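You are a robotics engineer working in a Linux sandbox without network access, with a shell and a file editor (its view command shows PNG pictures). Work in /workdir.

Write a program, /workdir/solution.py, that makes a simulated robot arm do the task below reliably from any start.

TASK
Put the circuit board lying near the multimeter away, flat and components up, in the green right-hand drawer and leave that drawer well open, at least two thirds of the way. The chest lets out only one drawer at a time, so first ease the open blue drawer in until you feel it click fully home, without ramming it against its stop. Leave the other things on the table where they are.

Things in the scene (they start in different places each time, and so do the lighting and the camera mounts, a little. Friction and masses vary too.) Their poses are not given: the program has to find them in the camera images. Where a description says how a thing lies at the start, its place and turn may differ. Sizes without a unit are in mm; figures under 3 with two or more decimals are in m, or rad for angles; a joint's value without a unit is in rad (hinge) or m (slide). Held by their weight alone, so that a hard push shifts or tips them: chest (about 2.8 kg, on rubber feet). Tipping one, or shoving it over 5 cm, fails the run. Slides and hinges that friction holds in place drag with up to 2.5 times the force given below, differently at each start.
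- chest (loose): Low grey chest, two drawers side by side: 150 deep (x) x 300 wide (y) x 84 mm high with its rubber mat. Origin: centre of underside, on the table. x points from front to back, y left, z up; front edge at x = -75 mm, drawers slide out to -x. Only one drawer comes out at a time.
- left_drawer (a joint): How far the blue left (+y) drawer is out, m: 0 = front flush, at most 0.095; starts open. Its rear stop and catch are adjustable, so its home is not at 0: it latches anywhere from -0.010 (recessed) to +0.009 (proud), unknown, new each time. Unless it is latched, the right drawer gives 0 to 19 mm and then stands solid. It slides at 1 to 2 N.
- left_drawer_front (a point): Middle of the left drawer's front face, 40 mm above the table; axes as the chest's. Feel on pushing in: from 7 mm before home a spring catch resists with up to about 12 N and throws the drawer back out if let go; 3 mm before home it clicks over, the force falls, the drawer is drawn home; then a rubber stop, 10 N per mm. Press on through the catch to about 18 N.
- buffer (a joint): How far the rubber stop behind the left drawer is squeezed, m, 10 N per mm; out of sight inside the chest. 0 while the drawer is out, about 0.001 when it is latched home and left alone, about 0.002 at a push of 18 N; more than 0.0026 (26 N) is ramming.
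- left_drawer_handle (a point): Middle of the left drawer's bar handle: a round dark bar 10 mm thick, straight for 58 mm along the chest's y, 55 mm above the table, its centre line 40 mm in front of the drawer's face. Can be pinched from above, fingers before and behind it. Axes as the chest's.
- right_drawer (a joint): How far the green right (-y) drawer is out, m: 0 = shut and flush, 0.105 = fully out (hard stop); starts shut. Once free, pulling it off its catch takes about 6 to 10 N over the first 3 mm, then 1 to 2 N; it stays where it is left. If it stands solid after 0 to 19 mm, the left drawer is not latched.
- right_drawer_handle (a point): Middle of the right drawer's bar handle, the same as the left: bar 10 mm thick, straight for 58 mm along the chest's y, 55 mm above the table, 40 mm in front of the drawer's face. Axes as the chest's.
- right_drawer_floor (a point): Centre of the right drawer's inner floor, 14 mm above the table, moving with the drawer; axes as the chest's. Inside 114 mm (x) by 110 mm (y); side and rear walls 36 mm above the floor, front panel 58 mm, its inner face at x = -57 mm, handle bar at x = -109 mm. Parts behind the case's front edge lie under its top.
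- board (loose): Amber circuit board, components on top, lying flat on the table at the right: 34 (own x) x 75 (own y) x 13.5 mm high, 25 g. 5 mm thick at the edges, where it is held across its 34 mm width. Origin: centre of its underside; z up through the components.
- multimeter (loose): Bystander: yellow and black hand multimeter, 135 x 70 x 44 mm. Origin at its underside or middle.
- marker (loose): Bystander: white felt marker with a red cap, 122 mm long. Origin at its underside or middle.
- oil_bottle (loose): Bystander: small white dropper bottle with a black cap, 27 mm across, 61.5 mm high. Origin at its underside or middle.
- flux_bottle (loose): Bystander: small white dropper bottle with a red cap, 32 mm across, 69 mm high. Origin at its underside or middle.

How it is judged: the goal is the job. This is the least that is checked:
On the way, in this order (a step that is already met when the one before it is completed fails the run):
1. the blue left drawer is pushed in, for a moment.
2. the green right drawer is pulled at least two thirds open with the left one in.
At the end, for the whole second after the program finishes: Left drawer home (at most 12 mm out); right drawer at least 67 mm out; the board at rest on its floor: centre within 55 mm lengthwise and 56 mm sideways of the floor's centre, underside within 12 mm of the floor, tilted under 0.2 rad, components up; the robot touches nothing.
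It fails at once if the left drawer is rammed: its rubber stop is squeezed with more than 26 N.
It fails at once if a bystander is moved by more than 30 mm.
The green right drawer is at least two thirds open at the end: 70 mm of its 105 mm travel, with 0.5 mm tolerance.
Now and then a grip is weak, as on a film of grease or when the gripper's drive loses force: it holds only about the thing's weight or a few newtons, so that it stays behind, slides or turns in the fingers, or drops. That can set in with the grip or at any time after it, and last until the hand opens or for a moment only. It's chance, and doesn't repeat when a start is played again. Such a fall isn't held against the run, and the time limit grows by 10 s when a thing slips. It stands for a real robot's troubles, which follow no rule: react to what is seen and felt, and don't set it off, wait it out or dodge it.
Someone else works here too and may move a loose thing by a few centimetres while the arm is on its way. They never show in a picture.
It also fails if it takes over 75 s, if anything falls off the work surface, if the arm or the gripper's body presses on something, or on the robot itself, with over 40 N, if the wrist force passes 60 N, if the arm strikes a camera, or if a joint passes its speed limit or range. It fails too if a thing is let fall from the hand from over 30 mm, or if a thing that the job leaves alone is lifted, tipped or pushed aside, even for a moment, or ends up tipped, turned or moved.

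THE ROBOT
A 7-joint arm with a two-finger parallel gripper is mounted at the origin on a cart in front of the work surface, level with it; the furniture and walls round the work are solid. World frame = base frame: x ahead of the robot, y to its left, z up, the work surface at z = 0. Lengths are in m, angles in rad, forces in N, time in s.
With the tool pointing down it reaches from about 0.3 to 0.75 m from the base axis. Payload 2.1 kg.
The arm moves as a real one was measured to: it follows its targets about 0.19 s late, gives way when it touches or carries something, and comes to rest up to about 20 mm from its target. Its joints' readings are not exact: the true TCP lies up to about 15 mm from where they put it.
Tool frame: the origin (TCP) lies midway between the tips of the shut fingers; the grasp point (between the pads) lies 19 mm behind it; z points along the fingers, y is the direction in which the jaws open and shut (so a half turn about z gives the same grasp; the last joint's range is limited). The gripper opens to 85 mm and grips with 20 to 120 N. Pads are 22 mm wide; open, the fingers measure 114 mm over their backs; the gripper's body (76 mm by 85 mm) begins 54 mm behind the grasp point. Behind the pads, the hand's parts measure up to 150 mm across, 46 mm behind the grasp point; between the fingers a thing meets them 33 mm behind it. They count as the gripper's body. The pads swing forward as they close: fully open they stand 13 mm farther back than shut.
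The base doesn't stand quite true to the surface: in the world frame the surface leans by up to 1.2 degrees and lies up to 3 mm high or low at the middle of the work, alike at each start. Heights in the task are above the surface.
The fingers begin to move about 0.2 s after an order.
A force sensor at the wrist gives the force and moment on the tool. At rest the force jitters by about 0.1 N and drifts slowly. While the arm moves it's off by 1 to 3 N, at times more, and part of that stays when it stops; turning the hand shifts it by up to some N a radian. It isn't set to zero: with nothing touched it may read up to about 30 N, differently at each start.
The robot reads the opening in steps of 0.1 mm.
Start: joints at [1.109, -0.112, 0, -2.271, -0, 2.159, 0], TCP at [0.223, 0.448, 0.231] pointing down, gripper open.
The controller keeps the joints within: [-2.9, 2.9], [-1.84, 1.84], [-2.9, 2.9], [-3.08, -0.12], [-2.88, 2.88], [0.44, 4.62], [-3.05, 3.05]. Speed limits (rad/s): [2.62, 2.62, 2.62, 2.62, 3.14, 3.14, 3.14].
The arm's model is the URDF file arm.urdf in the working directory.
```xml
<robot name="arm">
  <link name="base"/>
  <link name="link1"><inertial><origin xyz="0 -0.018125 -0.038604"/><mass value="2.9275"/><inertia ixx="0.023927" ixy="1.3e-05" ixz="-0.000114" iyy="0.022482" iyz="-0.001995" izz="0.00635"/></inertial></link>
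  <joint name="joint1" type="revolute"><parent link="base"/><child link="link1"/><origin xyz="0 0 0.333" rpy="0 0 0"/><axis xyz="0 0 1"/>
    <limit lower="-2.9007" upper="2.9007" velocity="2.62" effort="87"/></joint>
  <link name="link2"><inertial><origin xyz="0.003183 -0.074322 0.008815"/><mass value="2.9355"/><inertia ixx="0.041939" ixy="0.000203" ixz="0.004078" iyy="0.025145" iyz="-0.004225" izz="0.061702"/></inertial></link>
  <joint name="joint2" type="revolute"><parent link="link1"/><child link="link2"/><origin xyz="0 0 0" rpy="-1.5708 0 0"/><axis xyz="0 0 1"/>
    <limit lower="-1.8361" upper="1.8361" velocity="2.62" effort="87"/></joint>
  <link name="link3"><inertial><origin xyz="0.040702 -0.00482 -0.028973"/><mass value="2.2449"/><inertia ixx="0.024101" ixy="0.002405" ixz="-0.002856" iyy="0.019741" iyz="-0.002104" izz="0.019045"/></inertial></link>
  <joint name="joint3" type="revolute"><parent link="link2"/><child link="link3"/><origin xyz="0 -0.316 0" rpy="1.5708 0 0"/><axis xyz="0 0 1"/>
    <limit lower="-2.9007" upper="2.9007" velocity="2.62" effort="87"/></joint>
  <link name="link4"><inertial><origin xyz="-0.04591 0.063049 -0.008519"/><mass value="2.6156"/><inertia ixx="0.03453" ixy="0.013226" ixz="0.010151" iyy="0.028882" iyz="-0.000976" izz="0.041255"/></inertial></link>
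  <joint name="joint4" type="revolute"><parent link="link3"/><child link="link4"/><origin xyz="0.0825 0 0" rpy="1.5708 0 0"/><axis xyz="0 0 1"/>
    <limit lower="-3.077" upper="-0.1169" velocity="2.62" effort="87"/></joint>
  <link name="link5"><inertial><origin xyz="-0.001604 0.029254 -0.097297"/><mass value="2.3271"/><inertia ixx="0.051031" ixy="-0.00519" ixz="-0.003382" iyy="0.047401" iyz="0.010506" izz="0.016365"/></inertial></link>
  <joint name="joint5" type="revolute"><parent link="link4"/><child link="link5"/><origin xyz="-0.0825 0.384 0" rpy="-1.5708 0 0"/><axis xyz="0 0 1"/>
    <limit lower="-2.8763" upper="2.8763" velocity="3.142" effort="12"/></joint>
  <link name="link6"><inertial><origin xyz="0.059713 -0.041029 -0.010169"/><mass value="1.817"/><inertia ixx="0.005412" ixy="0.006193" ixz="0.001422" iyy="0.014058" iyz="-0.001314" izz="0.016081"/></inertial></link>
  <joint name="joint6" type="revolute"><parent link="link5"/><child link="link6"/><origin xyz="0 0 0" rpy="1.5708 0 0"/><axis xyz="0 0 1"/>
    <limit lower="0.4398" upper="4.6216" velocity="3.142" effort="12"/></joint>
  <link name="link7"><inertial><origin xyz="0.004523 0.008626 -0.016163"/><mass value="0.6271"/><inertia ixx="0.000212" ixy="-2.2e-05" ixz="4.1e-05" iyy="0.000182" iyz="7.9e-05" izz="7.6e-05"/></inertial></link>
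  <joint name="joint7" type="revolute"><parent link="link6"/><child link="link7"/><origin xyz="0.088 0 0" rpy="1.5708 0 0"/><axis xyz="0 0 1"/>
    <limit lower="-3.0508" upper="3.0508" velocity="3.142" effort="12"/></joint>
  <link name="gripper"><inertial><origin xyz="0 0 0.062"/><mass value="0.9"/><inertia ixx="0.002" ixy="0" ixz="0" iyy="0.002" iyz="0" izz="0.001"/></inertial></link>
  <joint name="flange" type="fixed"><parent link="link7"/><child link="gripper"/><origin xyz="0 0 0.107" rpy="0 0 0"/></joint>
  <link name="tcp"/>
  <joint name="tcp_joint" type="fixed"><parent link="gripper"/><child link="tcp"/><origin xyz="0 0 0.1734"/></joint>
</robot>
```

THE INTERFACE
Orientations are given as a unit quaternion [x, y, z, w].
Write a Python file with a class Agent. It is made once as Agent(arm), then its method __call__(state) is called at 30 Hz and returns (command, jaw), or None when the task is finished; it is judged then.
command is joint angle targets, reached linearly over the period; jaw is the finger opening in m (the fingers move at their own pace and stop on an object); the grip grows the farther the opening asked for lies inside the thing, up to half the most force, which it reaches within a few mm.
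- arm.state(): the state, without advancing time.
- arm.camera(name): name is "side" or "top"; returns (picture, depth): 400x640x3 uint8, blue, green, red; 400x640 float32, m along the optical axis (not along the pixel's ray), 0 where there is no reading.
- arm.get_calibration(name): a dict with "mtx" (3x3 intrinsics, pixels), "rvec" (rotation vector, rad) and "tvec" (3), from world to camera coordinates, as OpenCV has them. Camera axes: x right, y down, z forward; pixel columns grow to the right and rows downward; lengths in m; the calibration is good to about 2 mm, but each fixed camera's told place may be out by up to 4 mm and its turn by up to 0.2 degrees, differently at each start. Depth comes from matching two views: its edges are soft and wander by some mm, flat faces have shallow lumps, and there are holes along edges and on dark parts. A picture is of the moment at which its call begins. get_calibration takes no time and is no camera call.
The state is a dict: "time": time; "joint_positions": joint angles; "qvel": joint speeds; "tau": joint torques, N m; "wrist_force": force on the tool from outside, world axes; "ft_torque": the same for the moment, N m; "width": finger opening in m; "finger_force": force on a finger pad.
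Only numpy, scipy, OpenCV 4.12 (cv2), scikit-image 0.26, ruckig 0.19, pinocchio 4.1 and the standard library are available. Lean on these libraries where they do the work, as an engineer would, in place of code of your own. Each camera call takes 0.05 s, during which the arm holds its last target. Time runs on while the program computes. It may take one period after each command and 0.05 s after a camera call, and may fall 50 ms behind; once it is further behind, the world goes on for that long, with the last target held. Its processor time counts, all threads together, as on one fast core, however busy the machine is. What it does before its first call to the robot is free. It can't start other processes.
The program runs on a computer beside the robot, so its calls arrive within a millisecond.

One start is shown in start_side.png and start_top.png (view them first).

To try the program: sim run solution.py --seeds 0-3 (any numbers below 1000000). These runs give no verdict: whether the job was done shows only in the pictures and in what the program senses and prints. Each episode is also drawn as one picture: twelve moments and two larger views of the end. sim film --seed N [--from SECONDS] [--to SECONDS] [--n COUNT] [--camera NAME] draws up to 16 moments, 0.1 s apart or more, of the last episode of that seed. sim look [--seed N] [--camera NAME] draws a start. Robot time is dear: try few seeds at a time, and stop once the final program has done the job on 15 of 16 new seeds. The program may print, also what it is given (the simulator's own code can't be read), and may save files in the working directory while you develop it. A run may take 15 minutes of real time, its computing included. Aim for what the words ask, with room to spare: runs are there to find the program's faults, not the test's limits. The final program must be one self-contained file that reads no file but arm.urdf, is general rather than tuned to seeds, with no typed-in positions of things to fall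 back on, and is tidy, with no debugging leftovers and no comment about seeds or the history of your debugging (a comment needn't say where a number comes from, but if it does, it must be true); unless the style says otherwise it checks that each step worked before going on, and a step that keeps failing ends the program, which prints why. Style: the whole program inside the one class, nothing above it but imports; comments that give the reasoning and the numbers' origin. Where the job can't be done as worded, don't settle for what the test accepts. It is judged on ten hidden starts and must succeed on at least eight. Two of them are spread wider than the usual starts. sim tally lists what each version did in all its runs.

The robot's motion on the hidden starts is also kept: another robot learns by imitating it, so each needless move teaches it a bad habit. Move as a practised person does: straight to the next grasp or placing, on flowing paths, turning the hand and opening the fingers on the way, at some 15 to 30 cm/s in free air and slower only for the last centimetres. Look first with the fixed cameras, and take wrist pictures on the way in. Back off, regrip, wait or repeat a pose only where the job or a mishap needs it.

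View /workdir/start_side.png

View /workdir/start_top.png

```bash
cd /workdir; ls -la; sim --help; sim run --help; sim look --help; sim film --help; nproc; python -V
```

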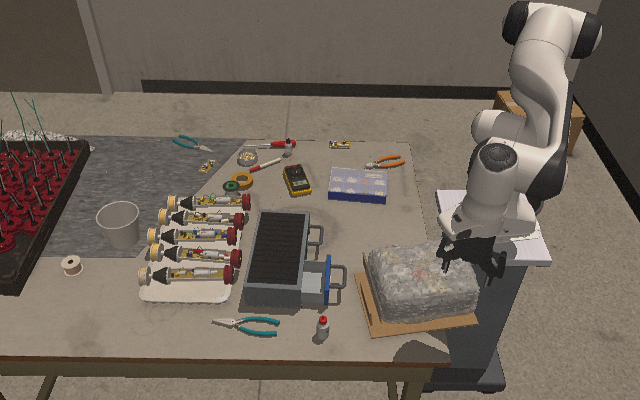

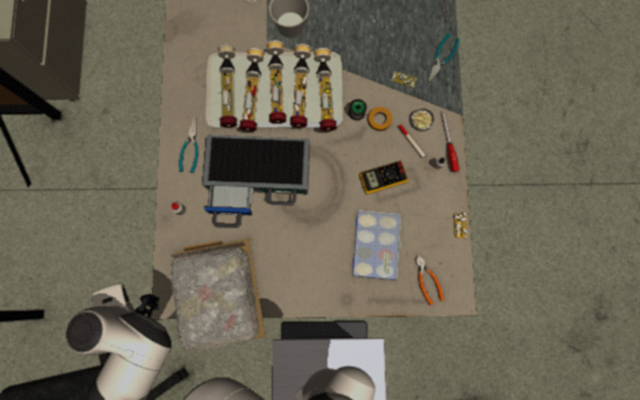

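```text
total 820
drwxr-xr-x  3 agent agent   4096 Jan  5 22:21 .
drwxr-xr-x 23 root  root    4096 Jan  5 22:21 ..
-rw-r--r--  1 agent agent   3548 Jan  1  1970 arm.urdf
drwxr-xr-x  2 agent agent   4096 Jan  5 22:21 pics
-rw-r--r--  1 agent agent 442912 Jan  1  1970 start_side.png
-rw-r--r--  1 agent agent 374533 Jan  1  1970 start_top.png
usage: sim [-h] {run,look,film,tally} ...

positional arguments:
  {run,look,film,tally}

options:
  -h, --help            show this help message and exit
usage: sim run [-h] [--seeds SEEDS] [--film] program

positional arguments:
  program

options:
  -h, --help     show this help message and exit
  --seeds SEEDS
  --film
usage: sim look [-h] [--seed SEED] [--camera CAMERA]

options:
  -h, --help       show this help message and exit
  --seed SEED
  --camera CAMERA
usage: sim film [-h] [--seed SEED] [--from START] [--to STOP] [--n N]
                [--camera CAMERA]

options:
  -h, --help       show this help message and exit
  --seed SEED
  --from START
  --to STOP
  --n N
  --camera CAMERA
4
Python 3.13.15
```

```bash
cd /workdir; mkdir -p data; cat > cap.py <<'E'
import numpy as np, pickle, time
class Agent:
    def __init__(s, arm): s.arm=arm
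    def __call__(s, st):
        d={'state':st}
        for n in ('side','top'):
            d[n]=[s.arm.camera(n) for _ in range(3)]; d[n+'_cal']=s.arm.get_calibration(n)
        f='/workdir/data/cap_%d.pkl'%time.time_ns()
        pickle.dump(d,open(f,'wb')); print(f); 
        print(st, d['side_cal'], d['top_cal'])
        return None
E
time sim run cap.py --seeds 0-1; ls data pics; sim tally
```

```text
seed 0: ran (1.6 s)
  peaks (forces smoothed over 0.04 s; joint_speed as a share of its limit): {'wrist_N': 0.05, 'joint_speed': 0.0}
  printed:
    /workdir/data/cap_1799187923496387787.pkl
    {'time': 0.0, 'joint_positions': array([ 1.10899690e+00, -1.09463196e-01,  1.36014784e-05, -2.27022820e+00,
           -1.84586166e-08,  2.15929720e+00,  5.63949370e-06]), 'qvel': array([-1.00277646e-03, -4.52444400e-04, -9.41985389e-04,  3.32328958e-08,
            4.52218653e-04,  1.57970291e-03,  1.58135333e-04]), 'tau': array([-1.37886899e-01, -2.75294252e+01, -2.57529521e-01,  2.27311670e+01,
            6.52543916e-01,  2.36661498e+00, -2.30774139e-02]), 'wrist_force': array([ 2.98257555,  5.56919862, -9.31798961]), 'ft_torque': array([ 0.12792016, -0.17827375, -0.06842206]), 'finger_force': 0.0, 'width': 0.085386} {'mtx': array([[547.54586211,   0.        , 323.52539646],
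           [  0.        , 547.54586211, 202.3648962 ],
           [  0.        ,   0.        ,   1.        ]]), 'rvec': array([-0.01081502, -2.87433078,  1.23801801]), 'tvec': array([0.52707093, 0.03217872, 1.7261425 ])} {'mtx': array([[508.82330686,   0.        , 316.15820004],
           [  0.        , 508.82330686, 200.68087523],
           [  0.        ,   0.        ,   1.        ]]), 'rvec': array([ 2.11611018, -2.11089511,  0.18520437]), 'tvec': array([0.04362092, 0.54838386, 1.41715252])}
seed 1: ran (1.6 s)
  peaks (forces smoothed over 0.04 s; joint_speed as a share of its limit): {'wrist_N': 0.05, 'joint_speed': 0.0}
  printed:
    /workdir/data/cap_1799187923546689852.pkl
    {'time': 0.0, 'joint_positions': array([ 1.10900062e+00, -1.09459780e-01,  8.40364598e-06, -2.27023191e+00,
            1.03441355e-06,  2.15930706e+00, -1.72747714e-06]), 'qvel': array([-8.52099161e-04, -6.97780201e-05,  1.02389257e-03,  8.91432720e-04,
            5.81561059e-04,  7.97570115e-04,  4.53339618e-04]), 'tau': array([-1.36626830e-01, -2.75200491e+01, -2.53022083e-01,  2.27423282e+01,
            6.60896037e-01,  2.37021606e+00, -2.32242186e-02]), 'wrist_force': array([ 0.78422699, -5.42571849, -2.40591127]), 'ft_torque': array([-0.05391584,  0.01073343, -0.06699042]), 'finger_force': 0.0, 'width': 0.085386} {'mtx': array([[547.54586211,   0.        , 323.52539646],
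           [  0.        , 547.54586211, 202.3648962 ],
           [  0.        ,   0.        ,   1.        ]]), 'rvec': array([-0.02562811, -2.88819431,  1.2273212 ]), 'tvec': array([0.5245578 , 0.02576612, 1.75194239])} {'mtx': array([[508.82330686,   0.        , 316.15820004],
           [  0.        , 508.82330686, 200.68087523],
           [  0.        ,   0.        ,   1.        ]]), 'rvec': array([ 2.10546343, -2.14880988,  0.16590557]), 'tvec': array([0.03635165, 0.51755763, 1.42596485])}
2 run
data:
cap_1799187923496387787.pkl
cap_1799187923546689852.pkl

pics:
version 1, cap.py: 2 runs, on seeds 0-1; peak wrist force 0 N, highest fall 0 mm, largest shift of a thing to be left alone 0 mm
The program as it stands hasn't run.

real	0m8.370s
user	0m0.027s
sys	0m0.004s
```

```bash
cd /workdir; sed -i '/print(st, d/d' cap.py; sim run cap.py --seeds 2-19 > cap.log; python - <<'E'
import re,os
t=open('cap.log').read()
for s,f in re.findall(r'seed (\d+):.*?(/workdir/data/cap_\d+.pkl)',t,re.S): os.rename(f,f'data/s{s}.pkl')
os.rename('data/cap_1799187923496387787.pkl','data/s0.pkl');os.rename('data/cap_1799187923546689852.pkl','data/s1.pkl')
import pickle,cv2,numpy as np
for n,(x0,x1,y0,y1) in {'top':(140,500,60,340),'side':(170,490,120,360)}.items():
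    ims=[pickle.load(open(f'data/s{s}.pkl','rb'))[n][0][0][y0:y1,x0:x1] for s in range(20)]
    cv2.imwrite(f'm_{n}.png',np.vstack([np.hstack(ims[i*5:i*5+5]) for i in range(4)]))
E
ls pics
```

View /workdir/m_top.png

View /workdir/m_side.png

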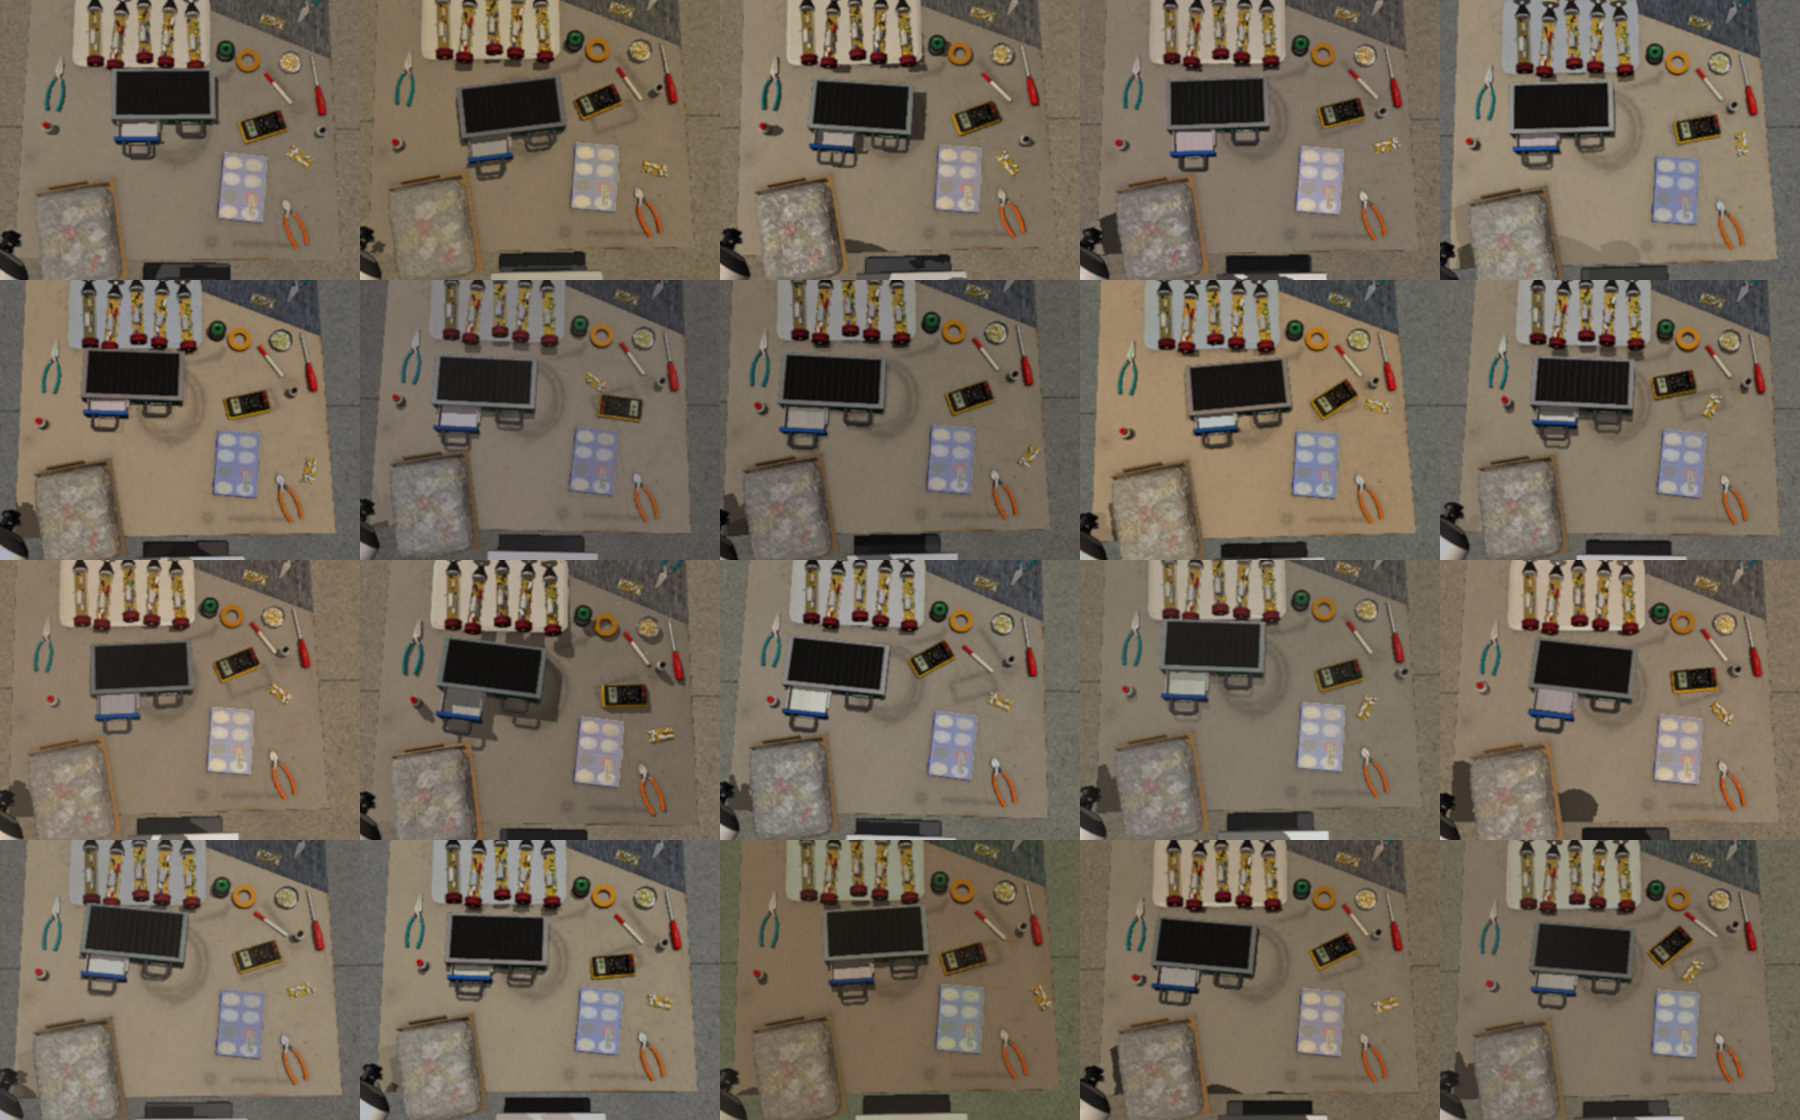

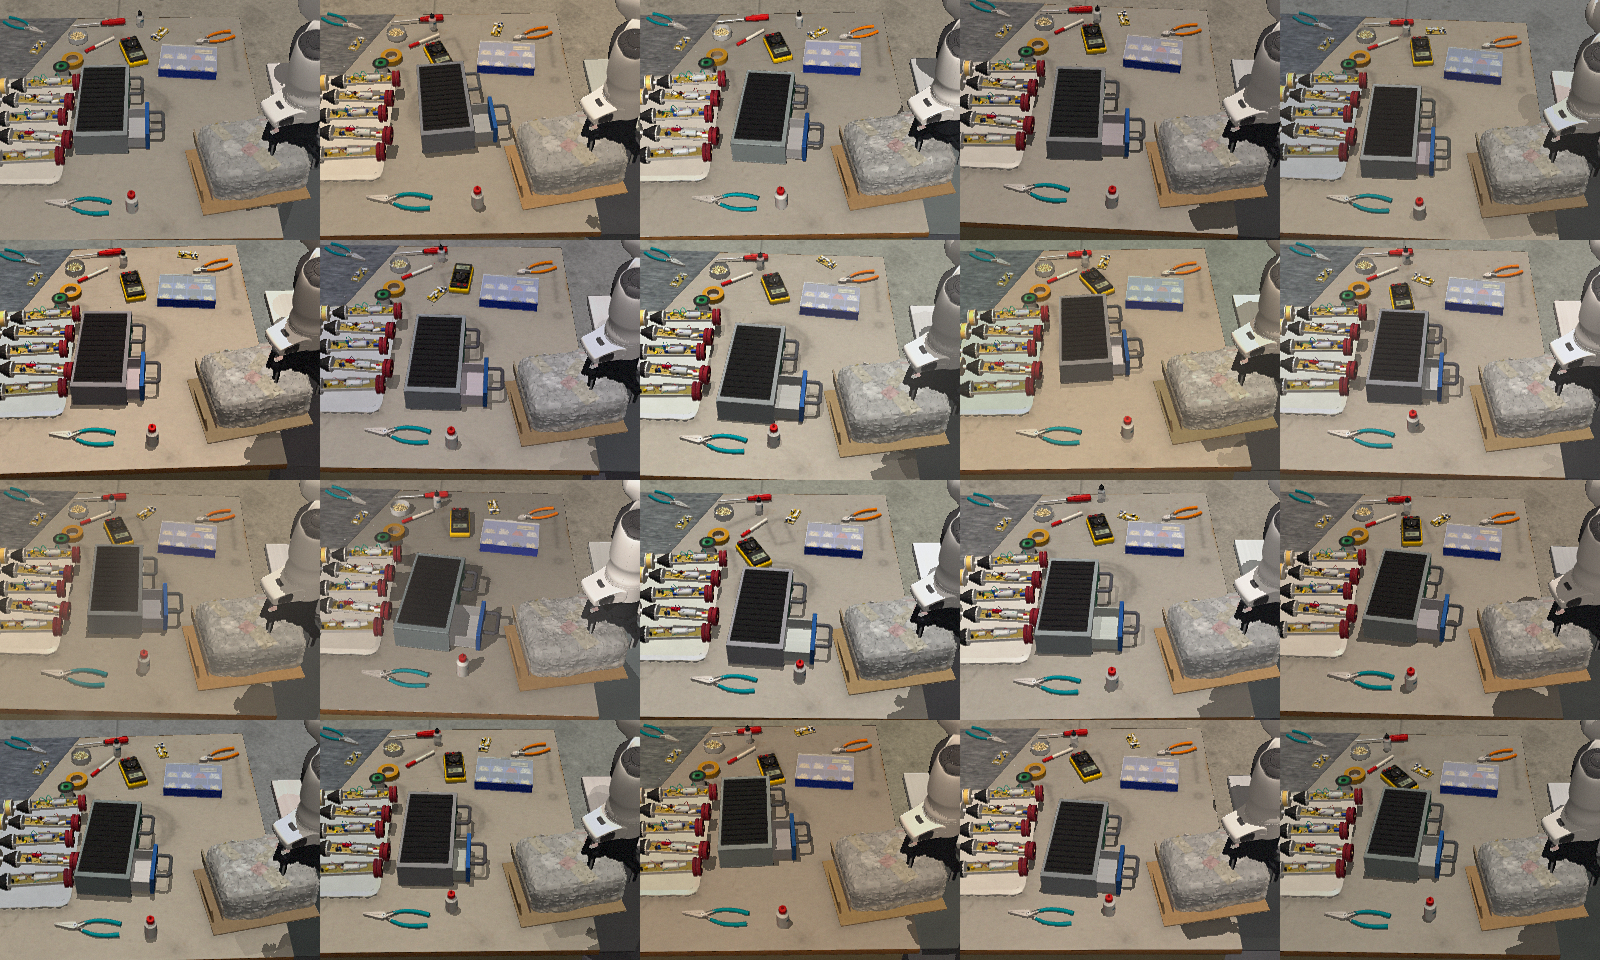

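```bash
cd /workdir; cat > u.py <<'E'
import pickle,cv2,numpy as np
def load(s): return pickle.load(open(f'data/s{s}.pkl','rb'))
def cloud(depth,cal):
    K=cal['mtx'];R=cv2.Rodrigues(cal['rvec'])[0]
    v,u=np.mgrid[:400,:640]
    P=np.stack([(u-K[0,2])/K[0,0]*depth,(v-K[1,2])/K[1,1]*depth,depth],-1)
    return (P-cal['tvec'])@R
def ortho(img,cal,z,x0=.85,x1=.2,y0=.5,y1=-.45,res=.001):
    X,Y=np.meshgrid(np.arange(x0,x1,-res),np.arange(y0,y1,-res),indexing='ij')
    P=np.stack([X,Y,np.full_like(X,z)],-1)@cv2.Rodrigues(cal['rvec'])[0].T+cal['tvec']
    p=P@cal['mtx'].T;p=(p[...,:2]/p[...,2:]).astype('f4')
    return cv2.remap(img,p,None,cv2.INTER_CUBIC)
E
python - <<'E'
from u import *
d=load(6);rows=[]
for n,(x0,x1,y0,y1) in {'top':(160,480,60,320),'side':(170,490,110,370)}.items():
    cal=d[n+'_cal'];R=cv2.Rodrigues(cal['rvec'])[0];print(n,-R.T@cal['tvec'])
    img,dep=d[n][0];P=cloud(dep,cal)
    h=cv2.applyColorMap(np.clip((P[...,2]+.02)/.13*255,0,255).astype('u1'),cv2.COLORMAP_TURBO);h[dep==0]=0
    rows.append(cv2.resize(np.hstack([img[y0:y1,x0:x1],h[y0:y1,x0:x1]]),None,fx=3,fy=3,interpolation=cv2.INTER_NEAREST))
    dd=d[n][1][1]-dep;ok=(dep>0)&(d[n][1][1]>0);print('frame diff',np.percentile(abs(dd[ok]),[50,90,99]),np.std(img.astype(float)-d[n][1][0]))
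cv2.imwrite('a.png',np.vstack(rows))
for s in range(10):
  d=load(s)
  for n in('top','side'):
    img,dep=d[n][0];P=cloud(dep,d[n+'_cal'])[dep>0]
    P=P[(P[:,0]>.25)&(P[:,0]<.8)&(abs(P[:,1])<.4)&(abs(P[:,2])<.025)]
    A=np.c_[P[:,0]-.5,P[:,1],np.ones(len(P))];k=np.ones(len(P),bool)
    for t in(.01,.006,.004,.003,.003):
        c=np.linalg.lstsq(A[k],P[k,2],rcond=None)[0];r=P[:,2]-A@c;k=abs(r)<t
    print(s,n,c.round(4),r[k].std().round(4),k.mean().round(2))
E
```

View /workdir/a.png

```text
top [ 0.25519075 -0.01166755  1.5189192 ]
frame diff [0.00526762 0.01570845 0.02853255] 2.1800575172403804
side [0.51601546 1.22395995 1.23894725]
frame diff [0.00670314 0.02648973 0.05539622] 3.45555899183696
0 top [0.0048 0.0166 0.0055] 0.0017 0.46
0 side [ 0.0076  0.0187 -0.0036] 0.0017 0.4
1 top [0.0036 0.0211 0.0002] 0.0017 0.45
1 side [0.0078 0.0145 0.0075] 0.0017 0.45
2 top [0.0051 0.0204 0.0058] 0.0017 0.46
2 side [ 0.009   0.0173 -0.0032] 0.0017 0.4
3 top [0.0047 0.0151 0.0052] 0.0017 0.46
3 side [0.0083 0.013  0.0086] 0.0017 0.42
4 top [0.0016 0.0183 0.0018] 0.0017 0.46
4 side [ 0.004  0.02  -0.003] 0.0017 0.38
5 top [ 0.0065  0.0185 -0.0003] 0.0017 0.45
5 side [0.0086 0.0174 0.0041] 0.0017 0.44
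6 top [0.0069 0.0205 0.0046] 0.0017 0.45
6 side [0.0068 0.0193 0.0034] 0.0017 0.41
7 top [ 0.0085  0.0199 -0.0005] 0.0017 0.45
7 side [0.0022 0.0214 0.0012] 0.0017 0.4
8 top [0.0042 0.0181 0.0063] 0.0017 0.46
8 side [0.0006 0.0123 0.0066] 0.0017 0.43
9 top [0.0051 0.0202 0.0014] 0.0017 0.46
9 side [0.0052 0.0215 0.    ] 0.0017 0.43
```

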